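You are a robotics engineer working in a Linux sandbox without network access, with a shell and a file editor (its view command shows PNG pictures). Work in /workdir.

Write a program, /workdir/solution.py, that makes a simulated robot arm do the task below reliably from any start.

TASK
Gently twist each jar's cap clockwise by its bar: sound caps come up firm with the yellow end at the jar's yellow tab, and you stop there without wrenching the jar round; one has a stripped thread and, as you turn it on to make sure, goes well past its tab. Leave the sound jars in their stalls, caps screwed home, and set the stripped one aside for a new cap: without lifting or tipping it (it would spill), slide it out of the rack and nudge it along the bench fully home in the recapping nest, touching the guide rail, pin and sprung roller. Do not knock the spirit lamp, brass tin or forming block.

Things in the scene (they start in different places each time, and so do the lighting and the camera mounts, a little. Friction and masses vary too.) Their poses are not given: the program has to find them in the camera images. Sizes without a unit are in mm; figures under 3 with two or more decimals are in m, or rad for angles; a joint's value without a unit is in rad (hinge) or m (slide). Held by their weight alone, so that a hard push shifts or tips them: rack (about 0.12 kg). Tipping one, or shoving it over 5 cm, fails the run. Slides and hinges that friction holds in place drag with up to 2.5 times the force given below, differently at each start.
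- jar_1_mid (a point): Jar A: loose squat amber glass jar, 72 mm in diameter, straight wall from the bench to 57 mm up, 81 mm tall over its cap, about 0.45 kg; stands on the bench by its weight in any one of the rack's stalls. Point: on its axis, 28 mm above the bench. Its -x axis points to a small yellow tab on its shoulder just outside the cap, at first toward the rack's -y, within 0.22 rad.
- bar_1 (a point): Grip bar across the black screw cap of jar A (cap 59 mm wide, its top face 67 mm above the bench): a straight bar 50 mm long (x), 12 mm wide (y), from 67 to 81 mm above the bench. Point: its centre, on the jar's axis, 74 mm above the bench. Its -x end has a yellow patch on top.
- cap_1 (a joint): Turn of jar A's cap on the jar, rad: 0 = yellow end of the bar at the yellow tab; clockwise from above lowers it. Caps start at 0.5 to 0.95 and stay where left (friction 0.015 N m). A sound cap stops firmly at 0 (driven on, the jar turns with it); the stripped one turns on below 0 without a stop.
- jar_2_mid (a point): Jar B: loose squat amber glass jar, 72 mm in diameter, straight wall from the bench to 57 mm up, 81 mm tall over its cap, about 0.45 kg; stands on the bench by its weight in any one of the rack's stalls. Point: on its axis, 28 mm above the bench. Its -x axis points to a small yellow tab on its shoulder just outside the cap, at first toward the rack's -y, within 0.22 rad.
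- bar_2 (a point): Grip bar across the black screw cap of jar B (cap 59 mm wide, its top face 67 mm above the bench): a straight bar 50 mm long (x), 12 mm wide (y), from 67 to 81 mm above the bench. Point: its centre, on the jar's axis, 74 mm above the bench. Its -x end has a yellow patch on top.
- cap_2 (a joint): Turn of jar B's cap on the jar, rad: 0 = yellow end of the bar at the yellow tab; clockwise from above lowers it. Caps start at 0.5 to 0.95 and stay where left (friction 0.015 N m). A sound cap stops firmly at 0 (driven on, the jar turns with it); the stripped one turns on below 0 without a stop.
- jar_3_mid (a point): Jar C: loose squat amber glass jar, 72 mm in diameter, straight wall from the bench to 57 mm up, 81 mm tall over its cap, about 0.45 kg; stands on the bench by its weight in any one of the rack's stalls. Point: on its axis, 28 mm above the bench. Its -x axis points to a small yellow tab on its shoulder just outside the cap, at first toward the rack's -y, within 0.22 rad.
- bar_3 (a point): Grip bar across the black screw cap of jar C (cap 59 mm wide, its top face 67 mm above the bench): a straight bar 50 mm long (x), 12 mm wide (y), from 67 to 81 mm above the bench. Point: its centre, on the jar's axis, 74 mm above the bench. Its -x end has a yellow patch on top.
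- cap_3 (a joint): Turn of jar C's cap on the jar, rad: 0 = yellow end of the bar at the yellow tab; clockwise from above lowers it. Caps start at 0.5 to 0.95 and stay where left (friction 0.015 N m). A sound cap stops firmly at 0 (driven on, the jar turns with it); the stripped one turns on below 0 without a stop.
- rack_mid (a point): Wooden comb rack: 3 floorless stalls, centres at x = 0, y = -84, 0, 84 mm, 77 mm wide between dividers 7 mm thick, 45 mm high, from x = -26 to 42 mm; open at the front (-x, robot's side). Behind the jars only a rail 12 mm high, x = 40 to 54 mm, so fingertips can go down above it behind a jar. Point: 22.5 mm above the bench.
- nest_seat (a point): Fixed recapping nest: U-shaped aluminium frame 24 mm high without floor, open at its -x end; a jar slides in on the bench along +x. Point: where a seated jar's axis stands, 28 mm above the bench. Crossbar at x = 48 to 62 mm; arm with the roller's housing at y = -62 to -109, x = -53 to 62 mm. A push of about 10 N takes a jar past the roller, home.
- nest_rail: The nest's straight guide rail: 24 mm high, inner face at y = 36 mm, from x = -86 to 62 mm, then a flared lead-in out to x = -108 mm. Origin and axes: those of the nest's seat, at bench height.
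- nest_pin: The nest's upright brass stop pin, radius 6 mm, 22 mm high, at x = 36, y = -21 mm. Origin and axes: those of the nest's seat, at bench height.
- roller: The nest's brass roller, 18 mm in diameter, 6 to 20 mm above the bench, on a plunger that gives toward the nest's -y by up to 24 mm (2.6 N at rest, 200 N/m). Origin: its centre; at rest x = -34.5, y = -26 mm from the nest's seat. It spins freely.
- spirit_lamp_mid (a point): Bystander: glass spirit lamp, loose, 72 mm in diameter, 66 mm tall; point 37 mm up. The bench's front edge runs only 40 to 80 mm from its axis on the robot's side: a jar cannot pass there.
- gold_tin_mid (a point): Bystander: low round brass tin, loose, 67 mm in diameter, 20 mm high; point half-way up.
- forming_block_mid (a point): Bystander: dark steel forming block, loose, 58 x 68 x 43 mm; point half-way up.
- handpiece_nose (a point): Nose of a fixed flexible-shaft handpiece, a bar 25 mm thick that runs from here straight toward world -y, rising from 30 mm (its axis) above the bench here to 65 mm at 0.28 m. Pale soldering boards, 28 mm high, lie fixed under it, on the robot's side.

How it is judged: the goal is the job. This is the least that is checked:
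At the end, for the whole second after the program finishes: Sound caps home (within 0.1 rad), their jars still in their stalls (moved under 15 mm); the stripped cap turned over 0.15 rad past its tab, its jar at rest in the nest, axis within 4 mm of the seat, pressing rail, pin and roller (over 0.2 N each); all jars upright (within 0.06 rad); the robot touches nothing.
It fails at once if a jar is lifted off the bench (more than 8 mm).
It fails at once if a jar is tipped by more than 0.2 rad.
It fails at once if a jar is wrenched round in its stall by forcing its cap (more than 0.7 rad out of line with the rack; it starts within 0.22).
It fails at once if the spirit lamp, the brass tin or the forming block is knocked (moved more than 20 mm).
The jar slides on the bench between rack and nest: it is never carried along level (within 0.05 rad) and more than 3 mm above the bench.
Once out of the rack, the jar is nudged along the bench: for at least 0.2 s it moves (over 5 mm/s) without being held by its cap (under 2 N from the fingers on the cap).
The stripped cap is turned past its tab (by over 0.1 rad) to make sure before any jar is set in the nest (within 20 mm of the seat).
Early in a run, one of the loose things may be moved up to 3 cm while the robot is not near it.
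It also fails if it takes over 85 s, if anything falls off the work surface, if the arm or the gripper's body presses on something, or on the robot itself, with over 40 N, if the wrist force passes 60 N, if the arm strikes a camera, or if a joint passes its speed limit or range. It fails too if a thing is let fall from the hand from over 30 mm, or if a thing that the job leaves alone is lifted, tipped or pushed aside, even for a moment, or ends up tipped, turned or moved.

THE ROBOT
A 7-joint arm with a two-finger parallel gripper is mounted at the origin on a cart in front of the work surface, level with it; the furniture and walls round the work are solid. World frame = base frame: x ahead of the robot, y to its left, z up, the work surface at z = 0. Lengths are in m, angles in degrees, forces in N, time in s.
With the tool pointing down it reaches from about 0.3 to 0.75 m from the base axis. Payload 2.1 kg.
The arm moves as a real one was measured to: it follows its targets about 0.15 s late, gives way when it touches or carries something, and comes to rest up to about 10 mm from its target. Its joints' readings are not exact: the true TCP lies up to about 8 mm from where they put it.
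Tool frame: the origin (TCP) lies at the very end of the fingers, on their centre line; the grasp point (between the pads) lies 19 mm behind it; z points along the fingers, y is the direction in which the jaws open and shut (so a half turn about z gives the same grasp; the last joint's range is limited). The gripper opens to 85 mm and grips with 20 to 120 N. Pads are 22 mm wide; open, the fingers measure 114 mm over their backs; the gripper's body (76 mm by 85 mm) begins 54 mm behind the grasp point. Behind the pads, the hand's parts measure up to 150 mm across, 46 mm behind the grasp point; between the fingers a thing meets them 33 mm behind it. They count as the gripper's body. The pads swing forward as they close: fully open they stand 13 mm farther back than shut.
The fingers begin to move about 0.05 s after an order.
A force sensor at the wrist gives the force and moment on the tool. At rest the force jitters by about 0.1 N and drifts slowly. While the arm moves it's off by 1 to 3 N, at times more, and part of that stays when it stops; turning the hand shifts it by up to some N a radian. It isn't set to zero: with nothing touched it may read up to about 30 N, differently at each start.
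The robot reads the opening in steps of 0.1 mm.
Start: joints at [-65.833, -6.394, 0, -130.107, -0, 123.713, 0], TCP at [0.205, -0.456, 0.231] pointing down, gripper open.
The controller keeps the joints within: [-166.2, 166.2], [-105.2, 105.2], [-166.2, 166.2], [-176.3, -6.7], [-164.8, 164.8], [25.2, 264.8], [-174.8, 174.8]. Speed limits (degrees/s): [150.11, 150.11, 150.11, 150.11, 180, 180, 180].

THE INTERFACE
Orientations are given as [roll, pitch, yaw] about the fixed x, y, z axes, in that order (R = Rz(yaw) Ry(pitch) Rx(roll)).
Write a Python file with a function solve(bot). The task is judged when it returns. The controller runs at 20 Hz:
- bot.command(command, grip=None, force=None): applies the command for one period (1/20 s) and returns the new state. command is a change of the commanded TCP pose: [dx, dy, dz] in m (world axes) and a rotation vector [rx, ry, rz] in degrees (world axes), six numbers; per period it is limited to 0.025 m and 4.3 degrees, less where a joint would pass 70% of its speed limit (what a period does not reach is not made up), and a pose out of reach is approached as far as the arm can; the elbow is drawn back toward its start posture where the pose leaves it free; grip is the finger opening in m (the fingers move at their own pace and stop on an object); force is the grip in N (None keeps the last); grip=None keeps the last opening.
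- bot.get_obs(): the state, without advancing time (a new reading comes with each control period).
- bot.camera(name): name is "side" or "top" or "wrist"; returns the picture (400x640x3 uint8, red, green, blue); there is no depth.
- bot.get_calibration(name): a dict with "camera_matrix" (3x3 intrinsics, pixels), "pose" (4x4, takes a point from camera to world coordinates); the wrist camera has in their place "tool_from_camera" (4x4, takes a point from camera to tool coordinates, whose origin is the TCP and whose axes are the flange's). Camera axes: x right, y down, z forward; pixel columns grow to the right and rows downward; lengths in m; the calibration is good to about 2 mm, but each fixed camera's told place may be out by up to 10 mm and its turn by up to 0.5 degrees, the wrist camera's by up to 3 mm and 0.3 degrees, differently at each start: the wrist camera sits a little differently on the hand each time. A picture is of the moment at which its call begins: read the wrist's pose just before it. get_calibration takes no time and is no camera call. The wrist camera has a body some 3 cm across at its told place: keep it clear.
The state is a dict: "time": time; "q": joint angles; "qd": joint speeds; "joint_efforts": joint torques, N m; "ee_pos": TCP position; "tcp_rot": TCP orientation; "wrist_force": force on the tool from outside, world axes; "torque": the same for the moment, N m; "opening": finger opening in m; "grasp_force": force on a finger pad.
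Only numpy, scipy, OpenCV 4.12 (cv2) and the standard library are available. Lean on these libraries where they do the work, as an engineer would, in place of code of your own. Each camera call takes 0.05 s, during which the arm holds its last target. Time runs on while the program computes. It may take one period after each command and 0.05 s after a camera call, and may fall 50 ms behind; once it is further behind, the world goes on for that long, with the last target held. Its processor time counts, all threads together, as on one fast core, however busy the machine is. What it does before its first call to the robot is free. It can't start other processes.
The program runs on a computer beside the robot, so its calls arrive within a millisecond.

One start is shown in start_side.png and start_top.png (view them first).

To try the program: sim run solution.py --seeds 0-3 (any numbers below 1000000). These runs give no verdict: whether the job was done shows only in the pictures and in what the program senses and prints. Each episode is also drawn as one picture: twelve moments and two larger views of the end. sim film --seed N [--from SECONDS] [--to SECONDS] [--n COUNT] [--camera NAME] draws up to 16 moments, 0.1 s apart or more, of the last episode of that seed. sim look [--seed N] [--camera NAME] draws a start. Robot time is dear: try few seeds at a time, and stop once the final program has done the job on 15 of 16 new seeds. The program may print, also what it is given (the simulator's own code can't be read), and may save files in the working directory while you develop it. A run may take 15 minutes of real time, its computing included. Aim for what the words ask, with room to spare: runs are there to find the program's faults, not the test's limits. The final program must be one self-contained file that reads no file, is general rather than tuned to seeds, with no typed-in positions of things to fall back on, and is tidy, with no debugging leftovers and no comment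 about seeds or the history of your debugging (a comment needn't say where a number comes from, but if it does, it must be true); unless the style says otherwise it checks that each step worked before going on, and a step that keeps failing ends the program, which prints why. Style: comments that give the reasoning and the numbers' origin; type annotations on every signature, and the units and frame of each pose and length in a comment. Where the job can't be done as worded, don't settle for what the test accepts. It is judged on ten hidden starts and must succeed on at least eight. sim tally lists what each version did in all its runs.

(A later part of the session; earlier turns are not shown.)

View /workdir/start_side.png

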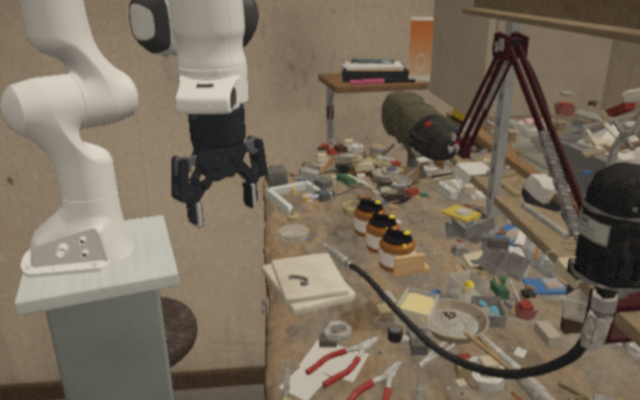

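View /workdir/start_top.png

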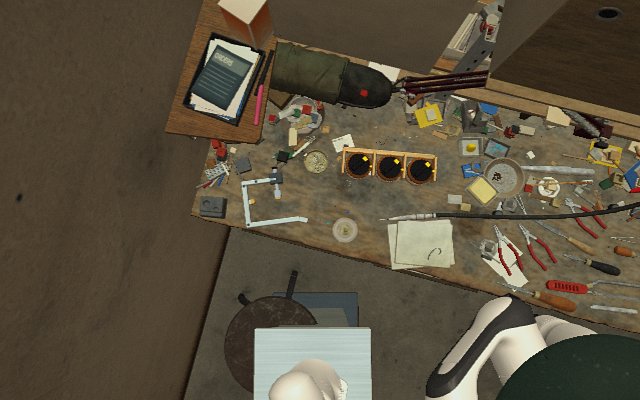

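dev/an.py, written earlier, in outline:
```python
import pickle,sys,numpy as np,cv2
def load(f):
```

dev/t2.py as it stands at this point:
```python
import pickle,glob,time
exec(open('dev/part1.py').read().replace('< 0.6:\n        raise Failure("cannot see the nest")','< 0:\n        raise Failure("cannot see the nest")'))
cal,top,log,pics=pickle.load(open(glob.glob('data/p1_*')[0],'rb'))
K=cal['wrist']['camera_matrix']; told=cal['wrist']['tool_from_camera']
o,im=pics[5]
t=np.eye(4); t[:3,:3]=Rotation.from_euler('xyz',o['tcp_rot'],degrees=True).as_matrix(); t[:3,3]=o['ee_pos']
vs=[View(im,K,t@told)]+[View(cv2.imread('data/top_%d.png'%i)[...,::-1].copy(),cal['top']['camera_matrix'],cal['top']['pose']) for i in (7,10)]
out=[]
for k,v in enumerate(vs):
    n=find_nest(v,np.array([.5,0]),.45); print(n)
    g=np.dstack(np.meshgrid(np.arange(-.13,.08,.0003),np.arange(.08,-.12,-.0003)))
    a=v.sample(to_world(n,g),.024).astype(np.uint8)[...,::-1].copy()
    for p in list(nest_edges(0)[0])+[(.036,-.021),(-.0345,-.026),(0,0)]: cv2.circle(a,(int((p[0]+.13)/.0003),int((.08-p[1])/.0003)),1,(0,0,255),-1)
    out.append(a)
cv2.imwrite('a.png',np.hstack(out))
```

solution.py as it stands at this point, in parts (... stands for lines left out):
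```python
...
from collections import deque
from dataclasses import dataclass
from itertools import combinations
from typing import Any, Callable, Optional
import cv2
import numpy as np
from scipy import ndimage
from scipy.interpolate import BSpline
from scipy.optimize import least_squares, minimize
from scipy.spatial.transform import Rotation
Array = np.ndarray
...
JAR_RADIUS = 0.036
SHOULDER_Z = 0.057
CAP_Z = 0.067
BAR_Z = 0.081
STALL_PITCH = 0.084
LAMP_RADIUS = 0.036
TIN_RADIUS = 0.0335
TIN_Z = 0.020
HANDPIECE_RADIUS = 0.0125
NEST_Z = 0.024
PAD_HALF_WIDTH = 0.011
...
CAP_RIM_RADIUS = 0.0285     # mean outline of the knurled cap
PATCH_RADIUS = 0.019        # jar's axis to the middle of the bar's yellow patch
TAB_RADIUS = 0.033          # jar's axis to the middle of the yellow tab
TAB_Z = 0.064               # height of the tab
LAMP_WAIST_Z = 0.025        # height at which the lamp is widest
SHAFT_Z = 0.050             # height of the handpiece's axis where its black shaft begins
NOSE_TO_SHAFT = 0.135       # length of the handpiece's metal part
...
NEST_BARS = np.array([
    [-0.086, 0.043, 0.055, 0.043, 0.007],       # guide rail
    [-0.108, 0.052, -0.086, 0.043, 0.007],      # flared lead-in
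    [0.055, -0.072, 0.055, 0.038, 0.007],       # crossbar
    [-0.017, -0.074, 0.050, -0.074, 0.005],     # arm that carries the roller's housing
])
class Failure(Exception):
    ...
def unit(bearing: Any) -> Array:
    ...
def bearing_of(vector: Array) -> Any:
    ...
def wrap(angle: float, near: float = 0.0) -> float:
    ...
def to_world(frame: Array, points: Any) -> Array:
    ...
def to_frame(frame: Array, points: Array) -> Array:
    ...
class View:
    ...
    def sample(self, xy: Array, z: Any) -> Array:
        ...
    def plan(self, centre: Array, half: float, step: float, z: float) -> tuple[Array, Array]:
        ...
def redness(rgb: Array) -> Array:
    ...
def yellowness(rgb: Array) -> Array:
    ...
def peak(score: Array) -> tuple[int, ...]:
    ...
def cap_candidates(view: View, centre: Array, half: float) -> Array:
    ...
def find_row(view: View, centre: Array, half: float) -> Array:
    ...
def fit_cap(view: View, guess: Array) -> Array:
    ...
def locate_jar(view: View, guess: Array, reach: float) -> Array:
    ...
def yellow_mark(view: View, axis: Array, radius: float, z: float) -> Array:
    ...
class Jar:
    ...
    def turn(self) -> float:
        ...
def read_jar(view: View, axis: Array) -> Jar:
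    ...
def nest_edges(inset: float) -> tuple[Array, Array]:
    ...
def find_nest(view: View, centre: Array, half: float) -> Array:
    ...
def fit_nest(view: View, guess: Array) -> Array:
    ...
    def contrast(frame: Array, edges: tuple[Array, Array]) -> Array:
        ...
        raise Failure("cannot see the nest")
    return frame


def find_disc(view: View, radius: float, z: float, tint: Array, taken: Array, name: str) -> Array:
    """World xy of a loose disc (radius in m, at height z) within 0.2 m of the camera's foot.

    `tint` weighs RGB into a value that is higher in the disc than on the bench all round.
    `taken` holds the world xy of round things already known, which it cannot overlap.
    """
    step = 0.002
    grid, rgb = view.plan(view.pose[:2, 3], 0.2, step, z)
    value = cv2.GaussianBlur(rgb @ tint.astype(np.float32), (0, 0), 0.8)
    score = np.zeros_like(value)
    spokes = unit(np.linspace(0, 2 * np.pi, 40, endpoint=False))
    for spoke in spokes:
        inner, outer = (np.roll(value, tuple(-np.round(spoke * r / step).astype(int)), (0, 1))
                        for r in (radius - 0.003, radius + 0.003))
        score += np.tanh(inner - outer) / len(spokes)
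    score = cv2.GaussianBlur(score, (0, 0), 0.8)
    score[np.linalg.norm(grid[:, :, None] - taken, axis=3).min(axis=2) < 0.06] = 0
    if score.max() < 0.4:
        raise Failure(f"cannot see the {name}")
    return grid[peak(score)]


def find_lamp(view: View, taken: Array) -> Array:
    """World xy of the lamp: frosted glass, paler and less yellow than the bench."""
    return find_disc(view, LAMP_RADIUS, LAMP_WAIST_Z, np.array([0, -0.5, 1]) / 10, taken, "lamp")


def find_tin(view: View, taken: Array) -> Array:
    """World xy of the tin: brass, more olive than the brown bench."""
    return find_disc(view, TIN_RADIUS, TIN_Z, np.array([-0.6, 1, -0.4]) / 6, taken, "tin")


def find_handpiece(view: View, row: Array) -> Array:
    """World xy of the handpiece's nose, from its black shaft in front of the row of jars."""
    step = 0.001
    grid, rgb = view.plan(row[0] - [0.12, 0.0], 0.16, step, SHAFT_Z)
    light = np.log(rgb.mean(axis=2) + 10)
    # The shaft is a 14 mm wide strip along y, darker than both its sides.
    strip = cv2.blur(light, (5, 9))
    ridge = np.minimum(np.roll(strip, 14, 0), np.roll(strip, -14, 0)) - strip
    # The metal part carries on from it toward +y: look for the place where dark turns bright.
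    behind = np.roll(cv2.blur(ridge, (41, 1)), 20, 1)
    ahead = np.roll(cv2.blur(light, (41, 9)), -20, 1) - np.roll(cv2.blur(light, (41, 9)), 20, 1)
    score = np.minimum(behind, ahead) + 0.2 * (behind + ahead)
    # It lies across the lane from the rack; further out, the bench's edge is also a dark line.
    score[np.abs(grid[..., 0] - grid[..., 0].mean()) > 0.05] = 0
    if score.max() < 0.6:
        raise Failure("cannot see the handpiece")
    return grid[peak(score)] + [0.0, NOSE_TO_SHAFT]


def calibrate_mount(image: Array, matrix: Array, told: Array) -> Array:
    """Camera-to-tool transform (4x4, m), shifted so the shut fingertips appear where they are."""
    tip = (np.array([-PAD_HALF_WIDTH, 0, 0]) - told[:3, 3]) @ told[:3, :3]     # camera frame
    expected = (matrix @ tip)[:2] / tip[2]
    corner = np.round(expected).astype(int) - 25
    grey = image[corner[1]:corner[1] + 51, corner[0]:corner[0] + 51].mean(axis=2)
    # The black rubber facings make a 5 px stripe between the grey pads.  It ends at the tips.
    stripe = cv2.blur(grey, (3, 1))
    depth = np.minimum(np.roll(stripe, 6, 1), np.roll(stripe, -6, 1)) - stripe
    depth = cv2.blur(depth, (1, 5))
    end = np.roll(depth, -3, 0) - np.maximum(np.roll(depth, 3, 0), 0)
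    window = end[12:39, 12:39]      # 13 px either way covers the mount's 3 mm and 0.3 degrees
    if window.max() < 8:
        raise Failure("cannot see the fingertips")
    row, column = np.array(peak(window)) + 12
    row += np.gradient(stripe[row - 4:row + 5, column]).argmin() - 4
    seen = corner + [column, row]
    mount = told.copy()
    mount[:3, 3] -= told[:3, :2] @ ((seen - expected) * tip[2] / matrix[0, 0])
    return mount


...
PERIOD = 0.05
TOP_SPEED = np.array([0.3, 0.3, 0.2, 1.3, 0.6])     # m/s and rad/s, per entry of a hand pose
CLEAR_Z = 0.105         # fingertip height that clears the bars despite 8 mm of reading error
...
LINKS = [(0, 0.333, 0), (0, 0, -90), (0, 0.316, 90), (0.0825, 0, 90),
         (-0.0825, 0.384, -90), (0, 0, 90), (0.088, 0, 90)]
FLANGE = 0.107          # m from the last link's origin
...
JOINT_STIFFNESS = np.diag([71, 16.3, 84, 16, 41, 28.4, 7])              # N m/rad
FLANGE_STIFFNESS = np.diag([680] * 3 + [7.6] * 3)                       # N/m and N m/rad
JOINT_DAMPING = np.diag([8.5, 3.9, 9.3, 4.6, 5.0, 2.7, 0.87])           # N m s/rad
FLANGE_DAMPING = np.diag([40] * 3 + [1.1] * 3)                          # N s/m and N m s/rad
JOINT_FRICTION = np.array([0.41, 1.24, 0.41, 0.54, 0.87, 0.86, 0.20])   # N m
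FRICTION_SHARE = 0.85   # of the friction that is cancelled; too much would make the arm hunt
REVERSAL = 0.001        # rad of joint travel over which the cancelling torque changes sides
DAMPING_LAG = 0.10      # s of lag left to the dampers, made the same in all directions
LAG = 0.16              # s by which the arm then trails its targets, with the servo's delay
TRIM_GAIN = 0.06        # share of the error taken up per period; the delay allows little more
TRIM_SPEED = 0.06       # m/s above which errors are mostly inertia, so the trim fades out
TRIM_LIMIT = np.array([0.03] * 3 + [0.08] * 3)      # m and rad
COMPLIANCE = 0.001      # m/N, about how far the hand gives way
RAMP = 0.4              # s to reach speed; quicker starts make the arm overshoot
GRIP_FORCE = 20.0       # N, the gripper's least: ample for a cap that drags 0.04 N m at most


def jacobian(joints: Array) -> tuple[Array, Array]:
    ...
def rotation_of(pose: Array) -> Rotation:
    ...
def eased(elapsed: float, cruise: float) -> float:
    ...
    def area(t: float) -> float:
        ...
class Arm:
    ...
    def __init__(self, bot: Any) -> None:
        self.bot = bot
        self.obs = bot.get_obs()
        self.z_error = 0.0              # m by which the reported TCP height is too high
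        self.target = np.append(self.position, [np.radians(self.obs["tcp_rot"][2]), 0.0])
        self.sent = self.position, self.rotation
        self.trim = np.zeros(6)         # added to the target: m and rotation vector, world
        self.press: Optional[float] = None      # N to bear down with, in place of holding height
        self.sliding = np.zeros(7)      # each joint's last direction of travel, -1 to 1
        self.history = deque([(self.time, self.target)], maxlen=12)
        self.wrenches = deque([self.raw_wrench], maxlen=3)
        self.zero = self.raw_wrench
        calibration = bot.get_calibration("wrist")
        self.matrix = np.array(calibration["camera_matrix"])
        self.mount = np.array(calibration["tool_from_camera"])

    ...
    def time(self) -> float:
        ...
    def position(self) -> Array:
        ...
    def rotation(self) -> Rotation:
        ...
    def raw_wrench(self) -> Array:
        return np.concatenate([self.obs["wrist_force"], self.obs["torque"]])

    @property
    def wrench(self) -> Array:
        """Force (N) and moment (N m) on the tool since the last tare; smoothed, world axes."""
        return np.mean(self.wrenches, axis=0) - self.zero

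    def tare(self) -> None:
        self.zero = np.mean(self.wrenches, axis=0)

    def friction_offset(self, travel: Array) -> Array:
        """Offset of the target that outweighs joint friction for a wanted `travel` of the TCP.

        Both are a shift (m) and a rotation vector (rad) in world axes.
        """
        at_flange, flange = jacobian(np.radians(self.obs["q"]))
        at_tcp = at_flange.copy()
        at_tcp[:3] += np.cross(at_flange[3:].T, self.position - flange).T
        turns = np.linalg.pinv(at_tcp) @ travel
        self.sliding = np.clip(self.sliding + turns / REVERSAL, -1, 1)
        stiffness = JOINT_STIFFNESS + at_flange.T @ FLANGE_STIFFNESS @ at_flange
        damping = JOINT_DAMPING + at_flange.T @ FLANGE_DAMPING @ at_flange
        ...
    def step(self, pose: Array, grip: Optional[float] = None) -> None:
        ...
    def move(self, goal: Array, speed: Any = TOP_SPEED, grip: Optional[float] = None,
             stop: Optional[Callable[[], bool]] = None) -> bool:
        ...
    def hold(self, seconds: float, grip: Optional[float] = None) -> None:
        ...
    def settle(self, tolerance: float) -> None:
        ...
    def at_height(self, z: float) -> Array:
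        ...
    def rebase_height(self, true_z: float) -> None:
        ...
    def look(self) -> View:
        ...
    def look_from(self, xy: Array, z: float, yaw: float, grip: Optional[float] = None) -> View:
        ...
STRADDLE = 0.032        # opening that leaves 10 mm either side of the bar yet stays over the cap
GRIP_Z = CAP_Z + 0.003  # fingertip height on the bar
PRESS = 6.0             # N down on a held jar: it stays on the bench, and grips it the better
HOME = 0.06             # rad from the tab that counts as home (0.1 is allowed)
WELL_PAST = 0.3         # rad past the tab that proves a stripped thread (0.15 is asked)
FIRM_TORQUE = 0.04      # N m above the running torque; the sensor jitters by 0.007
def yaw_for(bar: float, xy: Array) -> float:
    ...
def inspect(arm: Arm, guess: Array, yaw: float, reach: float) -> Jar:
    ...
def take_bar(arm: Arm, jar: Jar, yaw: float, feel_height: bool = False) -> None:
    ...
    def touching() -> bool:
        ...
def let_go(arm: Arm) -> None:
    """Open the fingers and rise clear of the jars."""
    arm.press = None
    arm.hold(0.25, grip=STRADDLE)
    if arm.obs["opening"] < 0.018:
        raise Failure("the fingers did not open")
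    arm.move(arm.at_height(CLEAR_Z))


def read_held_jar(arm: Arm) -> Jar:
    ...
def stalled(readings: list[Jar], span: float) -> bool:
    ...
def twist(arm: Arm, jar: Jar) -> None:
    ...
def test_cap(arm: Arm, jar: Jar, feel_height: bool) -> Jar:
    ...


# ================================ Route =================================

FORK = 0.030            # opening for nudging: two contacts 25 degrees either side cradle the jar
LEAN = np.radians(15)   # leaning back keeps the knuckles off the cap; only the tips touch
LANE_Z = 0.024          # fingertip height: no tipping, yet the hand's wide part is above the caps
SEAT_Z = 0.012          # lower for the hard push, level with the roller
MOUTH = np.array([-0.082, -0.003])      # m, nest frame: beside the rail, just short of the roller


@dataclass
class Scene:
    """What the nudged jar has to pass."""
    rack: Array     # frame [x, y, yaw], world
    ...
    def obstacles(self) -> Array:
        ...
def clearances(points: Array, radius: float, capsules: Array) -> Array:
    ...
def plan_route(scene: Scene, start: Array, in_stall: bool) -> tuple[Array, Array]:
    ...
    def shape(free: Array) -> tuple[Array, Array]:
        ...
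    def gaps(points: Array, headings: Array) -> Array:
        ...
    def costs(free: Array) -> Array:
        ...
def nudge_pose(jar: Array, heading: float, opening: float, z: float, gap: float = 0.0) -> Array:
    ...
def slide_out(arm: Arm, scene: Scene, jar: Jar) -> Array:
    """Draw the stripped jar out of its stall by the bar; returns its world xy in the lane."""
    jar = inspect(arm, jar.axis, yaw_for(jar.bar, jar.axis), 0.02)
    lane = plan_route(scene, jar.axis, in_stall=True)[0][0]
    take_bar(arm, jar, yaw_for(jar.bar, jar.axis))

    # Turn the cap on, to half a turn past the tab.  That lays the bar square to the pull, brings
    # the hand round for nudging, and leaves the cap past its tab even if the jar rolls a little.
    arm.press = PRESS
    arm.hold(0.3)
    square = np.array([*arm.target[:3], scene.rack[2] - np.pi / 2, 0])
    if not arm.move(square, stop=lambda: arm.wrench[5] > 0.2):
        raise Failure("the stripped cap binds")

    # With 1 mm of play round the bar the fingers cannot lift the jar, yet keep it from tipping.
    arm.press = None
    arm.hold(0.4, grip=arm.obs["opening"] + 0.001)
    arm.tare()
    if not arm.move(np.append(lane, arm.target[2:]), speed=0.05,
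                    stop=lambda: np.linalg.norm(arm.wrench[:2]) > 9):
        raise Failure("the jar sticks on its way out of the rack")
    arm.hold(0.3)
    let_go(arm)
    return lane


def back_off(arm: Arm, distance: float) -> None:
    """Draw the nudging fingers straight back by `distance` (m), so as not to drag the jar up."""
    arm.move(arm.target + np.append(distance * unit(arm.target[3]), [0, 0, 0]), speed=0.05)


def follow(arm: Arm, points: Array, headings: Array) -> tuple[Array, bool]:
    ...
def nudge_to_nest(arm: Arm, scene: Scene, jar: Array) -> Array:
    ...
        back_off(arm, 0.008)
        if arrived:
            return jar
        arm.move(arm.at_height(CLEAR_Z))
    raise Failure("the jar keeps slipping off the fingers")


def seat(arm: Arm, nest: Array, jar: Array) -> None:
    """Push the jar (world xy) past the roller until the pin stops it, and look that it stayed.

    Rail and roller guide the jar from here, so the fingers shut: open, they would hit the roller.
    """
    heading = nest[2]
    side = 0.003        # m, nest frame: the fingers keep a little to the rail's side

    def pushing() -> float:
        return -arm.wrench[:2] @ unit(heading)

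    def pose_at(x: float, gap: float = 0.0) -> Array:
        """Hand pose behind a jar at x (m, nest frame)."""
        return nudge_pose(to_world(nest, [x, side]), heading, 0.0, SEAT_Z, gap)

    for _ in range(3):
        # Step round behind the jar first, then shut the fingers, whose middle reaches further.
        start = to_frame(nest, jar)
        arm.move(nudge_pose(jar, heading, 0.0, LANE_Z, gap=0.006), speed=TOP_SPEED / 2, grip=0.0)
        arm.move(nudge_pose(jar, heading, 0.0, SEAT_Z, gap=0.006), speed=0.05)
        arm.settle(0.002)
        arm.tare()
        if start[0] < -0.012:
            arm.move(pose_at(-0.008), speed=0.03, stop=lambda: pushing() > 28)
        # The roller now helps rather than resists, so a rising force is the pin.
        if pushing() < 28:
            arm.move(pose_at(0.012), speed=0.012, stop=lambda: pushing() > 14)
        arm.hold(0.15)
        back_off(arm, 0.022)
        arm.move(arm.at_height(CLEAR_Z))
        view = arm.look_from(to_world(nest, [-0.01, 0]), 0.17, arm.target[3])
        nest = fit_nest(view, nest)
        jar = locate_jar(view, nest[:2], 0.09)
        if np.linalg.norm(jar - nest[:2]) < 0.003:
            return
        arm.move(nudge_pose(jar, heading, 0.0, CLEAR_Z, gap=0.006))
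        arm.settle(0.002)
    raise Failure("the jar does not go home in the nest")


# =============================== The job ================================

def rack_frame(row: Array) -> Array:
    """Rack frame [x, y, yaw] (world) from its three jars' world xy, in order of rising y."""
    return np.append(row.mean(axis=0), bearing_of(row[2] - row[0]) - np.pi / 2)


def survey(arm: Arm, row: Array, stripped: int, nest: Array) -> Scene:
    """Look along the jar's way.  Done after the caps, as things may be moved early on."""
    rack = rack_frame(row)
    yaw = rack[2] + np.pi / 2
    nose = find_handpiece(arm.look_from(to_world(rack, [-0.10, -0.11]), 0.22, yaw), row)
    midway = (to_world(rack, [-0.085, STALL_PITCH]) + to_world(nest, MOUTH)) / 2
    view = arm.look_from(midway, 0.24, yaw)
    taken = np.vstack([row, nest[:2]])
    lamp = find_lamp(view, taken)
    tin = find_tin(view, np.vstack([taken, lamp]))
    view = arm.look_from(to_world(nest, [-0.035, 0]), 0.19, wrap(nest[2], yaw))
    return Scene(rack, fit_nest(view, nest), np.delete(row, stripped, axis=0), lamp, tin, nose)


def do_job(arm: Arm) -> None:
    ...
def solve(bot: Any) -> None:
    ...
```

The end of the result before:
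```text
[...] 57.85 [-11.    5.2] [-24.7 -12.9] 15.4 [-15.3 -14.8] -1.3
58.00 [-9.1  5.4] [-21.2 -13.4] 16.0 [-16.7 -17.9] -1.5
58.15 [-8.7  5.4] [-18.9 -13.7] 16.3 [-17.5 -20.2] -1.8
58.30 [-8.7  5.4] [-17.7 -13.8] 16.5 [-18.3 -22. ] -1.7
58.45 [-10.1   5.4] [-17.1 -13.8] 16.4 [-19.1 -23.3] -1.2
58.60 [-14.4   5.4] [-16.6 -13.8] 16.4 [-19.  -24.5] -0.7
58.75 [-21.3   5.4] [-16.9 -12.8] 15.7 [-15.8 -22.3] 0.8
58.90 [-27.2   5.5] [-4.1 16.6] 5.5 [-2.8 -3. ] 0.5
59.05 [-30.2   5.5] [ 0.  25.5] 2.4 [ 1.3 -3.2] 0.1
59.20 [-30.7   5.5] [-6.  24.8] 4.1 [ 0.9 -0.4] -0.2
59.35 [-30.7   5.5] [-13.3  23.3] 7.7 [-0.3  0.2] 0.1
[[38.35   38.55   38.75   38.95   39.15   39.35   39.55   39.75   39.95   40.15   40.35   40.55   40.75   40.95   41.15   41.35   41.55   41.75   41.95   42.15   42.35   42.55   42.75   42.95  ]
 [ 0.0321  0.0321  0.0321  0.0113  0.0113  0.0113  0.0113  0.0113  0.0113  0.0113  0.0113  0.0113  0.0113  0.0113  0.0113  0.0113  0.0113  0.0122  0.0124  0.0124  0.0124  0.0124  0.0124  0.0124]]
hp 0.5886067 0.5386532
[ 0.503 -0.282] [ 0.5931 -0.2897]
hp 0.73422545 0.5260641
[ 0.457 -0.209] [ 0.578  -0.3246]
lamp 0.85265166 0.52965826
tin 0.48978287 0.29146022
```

```bash
cd /workdir; python3 - <<'E'
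s=open('solution.py').read()
def rep(a,b):
    global s
    assert s.count(a)==1,a
    s=s.replace(a,b)
def between(a,b,new):
    global s
    i=s.index(a); j=s.index(b,i); s=s[:i]+new+s[j:]
between("    score = np.minimum(behind, ahead)","def calibrate_mount",'''    score = np.sqrt(np.clip(behind, 0, None) * np.clip(ahead, 0, 1.5))
    # It lies across the lane from the rack; further out, the bench's edge is also a dark line.
    score[np.abs(grid[..., 0] - grid[..., 0].mean()) > 0.05] = 0
    if score.max() < 0.35:
        raise Failure("cannot see the handpiece")
    return grid[peak(score)] + [0.0, NOSE_TO_SHAFT]


''')
rep("value = cv2.GaussianBlur(rgb @ tint.astype(np.float32), (0, 0), 0.8)","value = cv2.GaussianBlur(np.log(rgb + 10) @ tint.astype(np.float32), (0, 0), 0.8)")
rep("`tint` weighs RGB","`tint` weighs log RGB")
rep("np.array([0, -0.5, 1]) / 10","np.array([0, -6, 12])")
rep("np.array([-0.6, 1, -0.4]) / 6","np.array([-16, 36, -20])")
rep("score.max() < 0.4:","score.max() < 0.35:")
# arm: relax
rep('''    def tare(self) -> None:
        self.zero = np.mean(self.wrenches, axis=0)
''','''    def tare(self) -> None:
        """Note the sensor's reading, and the trim, of the hand touching nothing."""
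        self.zero, self.free_trim = np.mean(self.wrenches, axis=0), self.trim

    def relax(self) -> None:
        """Stop leaning on things: aim where the hand is, without the trim built up under load."""
        self.press, self.trim = None, self.free_trim
        self.target = np.append(self.position, self.target[3:])
        self.history = deque([(self.time, self.target)], maxlen=12)
''')
rep("        self.zero = self.raw_wrench\n","        self.zero, self.free_trim = self.raw_wrench, self.trim\n")
rep("np.array([0.03] * 3 + [0.08] * 3)","np.array([0.015] * 3 + [0.06] * 3)")
rep("    arm.press = None\n    arm.hold(0.25, grip=STRADDLE)","    arm.relax()\n    arm.hold(0.25, grip=STRADDLE)")
rep('''    arm.press = None
    arm.hold(0.4, grip=arm.obs["opening"] + 0.001)
''','''    arm.relax()
    arm.hold(0.2)
    arm.hold(0.3, grip=arm.obs["opening"] + 0.001)
''')
rep("np.append(lane, arm.target[2:])","np.array([*lane, GRIP_Z + 0.001, square[3], 0])")
rep("        arm.press = None\n        arm.hold(0.4, grip=max(","        arm.relax()\n        arm.hold(0.4, grip=max(")
rep('''so as not to drag the jar up."""
''','''so as not to drag the jar up."""
    arm.relax()
''')
rep("SEAT_Z = 0.012          # lower for the hard push, level with the roller\n","SEAT_FORK = 0.024       # narrower in the nest, to pass between rail and roller\nSEAT_Z = 0.021          # and lower for the hard push: about level with the roller's top\nSEAT_SLANT = np.radians(-11)    # heading of that push in the nest's frame: away from the rail\n")
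between("def seat(","# =============================== The job",'''def seat(arm: Arm, nest: Array, jar: Array) -> None:
    """Push the jar (world xy) past the roller until the pin stops it, and look that it stayed.

    The jar wants to roll along the rail, and the pads' friction against that wedges it onto the
    rail all the harder.  Slanting the push away from the rail keeps this from locking up.
    """
    heading = nest[2] + SEAT_SLANT
    seated = nudge_pose(nest[:2], heading, SEAT_FORK, SEAT_Z)

    def at_pin() -> bool:
        # So near the seat the roller helps the jar on, so a rising force can only be the pin.
        short = (seated[:2] - arm.position[:2]) @ unit(nest[2])
        return short < 0.009 and -arm.wrench[:2] @ unit(nest[2]) > 9

    for _ in range(2):
        arm.move(nudge_pose(jar, heading, SEAT_FORK, SEAT_Z, gap=0.006),
                 speed=np.array([0.06, 0.06, 0.07, 0.8, 0.6]), grip=SEAT_FORK)
        arm.settle(0.002)
        arm.tare()
        # The arm gives way under the load, so the target lies well beyond the seat.
        arm.move(nudge_pose(to_world(nest, [0.025, 0]), heading, SEAT_FORK, SEAT_Z), speed=0.022,
                 stop=lambda: at_pin() or np.linalg.norm(arm.wrench[:3]) > 25)
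        arm.hold(0.1)
        back_off(arm, 0.010)
        arm.move(arm.at_height(CLEAR_Z))
        view = arm.look_from(to_world(nest, [-0.005, 0]), 0.16, arm.target[3])
        seat_seen = fit_nest(view, nest)[:2]
        jar = locate_jar(view, seat_seen, 0.09)
        if np.linalg.norm(jar - seat_seen) < 0.003:
            print(f"jar seen {1000 * np.linalg.norm(jar - seat_seen):.1f} mm from the seat")
            return
        arm.move(nudge_pose(jar, heading, SEAT_FORK, CLEAR_Z, gap=0.006))
        arm.settle(0.002)
    raise Failure("the jar does not go home in the nest")


''')
rep('''    nose = find_handpiece(arm.look_from(to_world(rack, [-0.10, -0.11]), 0.22, yaw), row)
''','''    view = arm.look_from(to_world(rack, [-0.08, -0.11]), 0.20, yaw)
    # The lane is tightest here, so place the handpiece relative to the jar in the same picture.
    nose = find_handpiece(view, row) + row[0] - locate_jar(view, row[0], 0.015)
''')
open('solution.py','w').write(s)
E
cat > dev/sc.py <<'E'
import sys,glob; sys.path.insert(0,'dev'); sys.path.insert(0,'.')
from an import *
src=open('solution.py').read()
for key,nm in (('        raise Failure("cannot see the handpiece")','"hp"'),('        raise Failure(f"cannot see the {name}")','name')):
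    i=src.index(key); j=src.rindex('    if ',0,i)
    src=src[:j]+'    far=np.linalg.norm(grid-grid[peak(score)],axis=2)>.03; print(%s,"%%.2f/%%.2f"%%(score.max(),score[far].max()),grid[peak(score)].round(3),end=" | ")\n    if False:\n'%nm+src[i:]
g={'__name__':'solution'}; import solution; exec(src,g); V=g['View']
if len(sys.argv)==1:
  cal=pickle.load(open(glob.glob('data/p1_*')[0],'rb'))[0]
  for i in range(16):
    v=V(cv2.imread('data/top_%d.png'%i)[...,::-1].copy(),cal['top']['camera_matrix'],cal['top']['pose']); row=g['find_row'](v,np.array([.5,0]),.4); n=g['find_nest'](v,np.array([.5,0]),.45)
    g['find_handpiece'](v,row); t=np.vstack([row,n[:2]]); l=g['find_lamp'](v,t); g['find_tin'](v,np.vstack([t,l])); print()
for f in sys.argv[1:]:
    L=load(f); C={c[0]:c for c in L['calls']}; row=[c for c in L['calls'] if c[0]=='find_row'][-1][4]
    def view(n): t,im,K,P=L['views'][C[n][3]]; return V(cv2.imdecode(im,1),K,P)
    if 'find_handpiece' in C: g['find_handpiece'](view('find_handpiece'),row)
    if 'find_lamp' in C: t=np.vstack([row,C['find_nest'][4][:2]]); l=g['find_lamp'](view('find_lamp'),t); g['find_tin'](view('find_lamp'),np.vstack([t,l]))
    print(f)
E
python3 dev/sc.py; python3 dev/sc.py data/r_92239378.pkl data/r_92240018.pkl
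```

```text
hp 0.88/0.34 [ 0.421 -0.341] | lamp 0.95/0.52 [ 0.383 -0.093] | tin 0.93/0.38 [ 0.575 -0.015] | 
hp 0.87/0.34 [ 0.468 -0.333] | lamp 0.95/0.47 [ 0.425 -0.097] | tin 0.48/0.45 [0.579 0.155] | 
hp 0.81/0.35 [ 0.462 -0.339] | lamp 0.93/0.46 [ 0.405 -0.089] | tin 0.89/0.36 [ 0.601 -0.047] | 
hp 0.92/0.41 [ 0.457 -0.346] | lamp 0.95/0.42 [ 0.421 -0.109] | tin 0.85/0.36 [ 0.601 -0.031] | 
hp 0.78/0.27 [ 0.429 -0.335] | lamp 0.93/0.42 [ 0.381 -0.101] | tin 0.95/0.30 [ 0.577 -0.033] | 
hp 0.79/0.30 [ 0.449 -0.335] | lamp 0.96/0.54 [ 0.389 -0.095] | tin 0.77/0.34 [ 0.601 -0.041] | 
hp 0.61/0.27 [ 0.446 -0.331] | lamp 0.94/0.39 [ 0.417 -0.097] | tin 0.88/0.34 [ 0.601 -0.033] | 
hp 0.77/0.33 [ 0.462 -0.321] | lamp 0.95/0.46 [ 0.417 -0.087] | tin 0.67/0.31 [ 0.615 -0.009] | 
hp 0.78/0.30 [ 0.448 -0.333] | lamp 0.95/0.43 [ 0.381 -0.117] | tin 0.84/0.36 [ 0.597 -0.025] | 
hp 0.82/0.32 [ 0.443 -0.354] | lamp 0.92/0.40 [ 0.415 -0.101] | tin 0.60/0.35 [ 0.609 -0.067] | 
hp 0.80/0.37 [ 0.46  -0.314] | lamp 0.88/0.45 [ 0.403 -0.097] | tin 0.53/0.38 [ 0.609 -0.023] | 
hp 0.87/0.32 [ 0.418 -0.348] | lamp 0.95/0.37 [ 0.379 -0.123] | tin 0.86/0.37 [ 0.573 -0.041] | 
hp 0.81/0.34 [ 0.435 -0.326] | lamp 0.95/0.55 [ 0.401 -0.097] | tin 0.84/0.37 [ 0.603 -0.045] | 
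hp 0.66/0.29 [ 0.465 -0.352] | lamp 0.98/0.42 [ 0.433 -0.141] | tin 0.56/0.38 [ 0.611 -0.049] | 
hp 0.84/0.34 [ 0.438 -0.346] | lamp 0.98/0.53 [ 0.371 -0.129] | tin 0.87/0.40 [ 0.577 -0.015] | 
hp 0.61/0.25 [ 0.448 -0.352] | lamp 0.98/0.36 [ 0.409 -0.121] | tin 0.68/0.37 [ 0.609 -0.049] | 
hp 0.46/0.37 [ 0.458 -0.343] | data/r_92239378.pkl
hp 0.62/0.32 [ 0.457 -0.343] | lamp 0.83/0.55 [ 0.41  -0.088] | tin 0.83/0.34 [ 0.606 -0.054] | data/r_92240018.pkl
```

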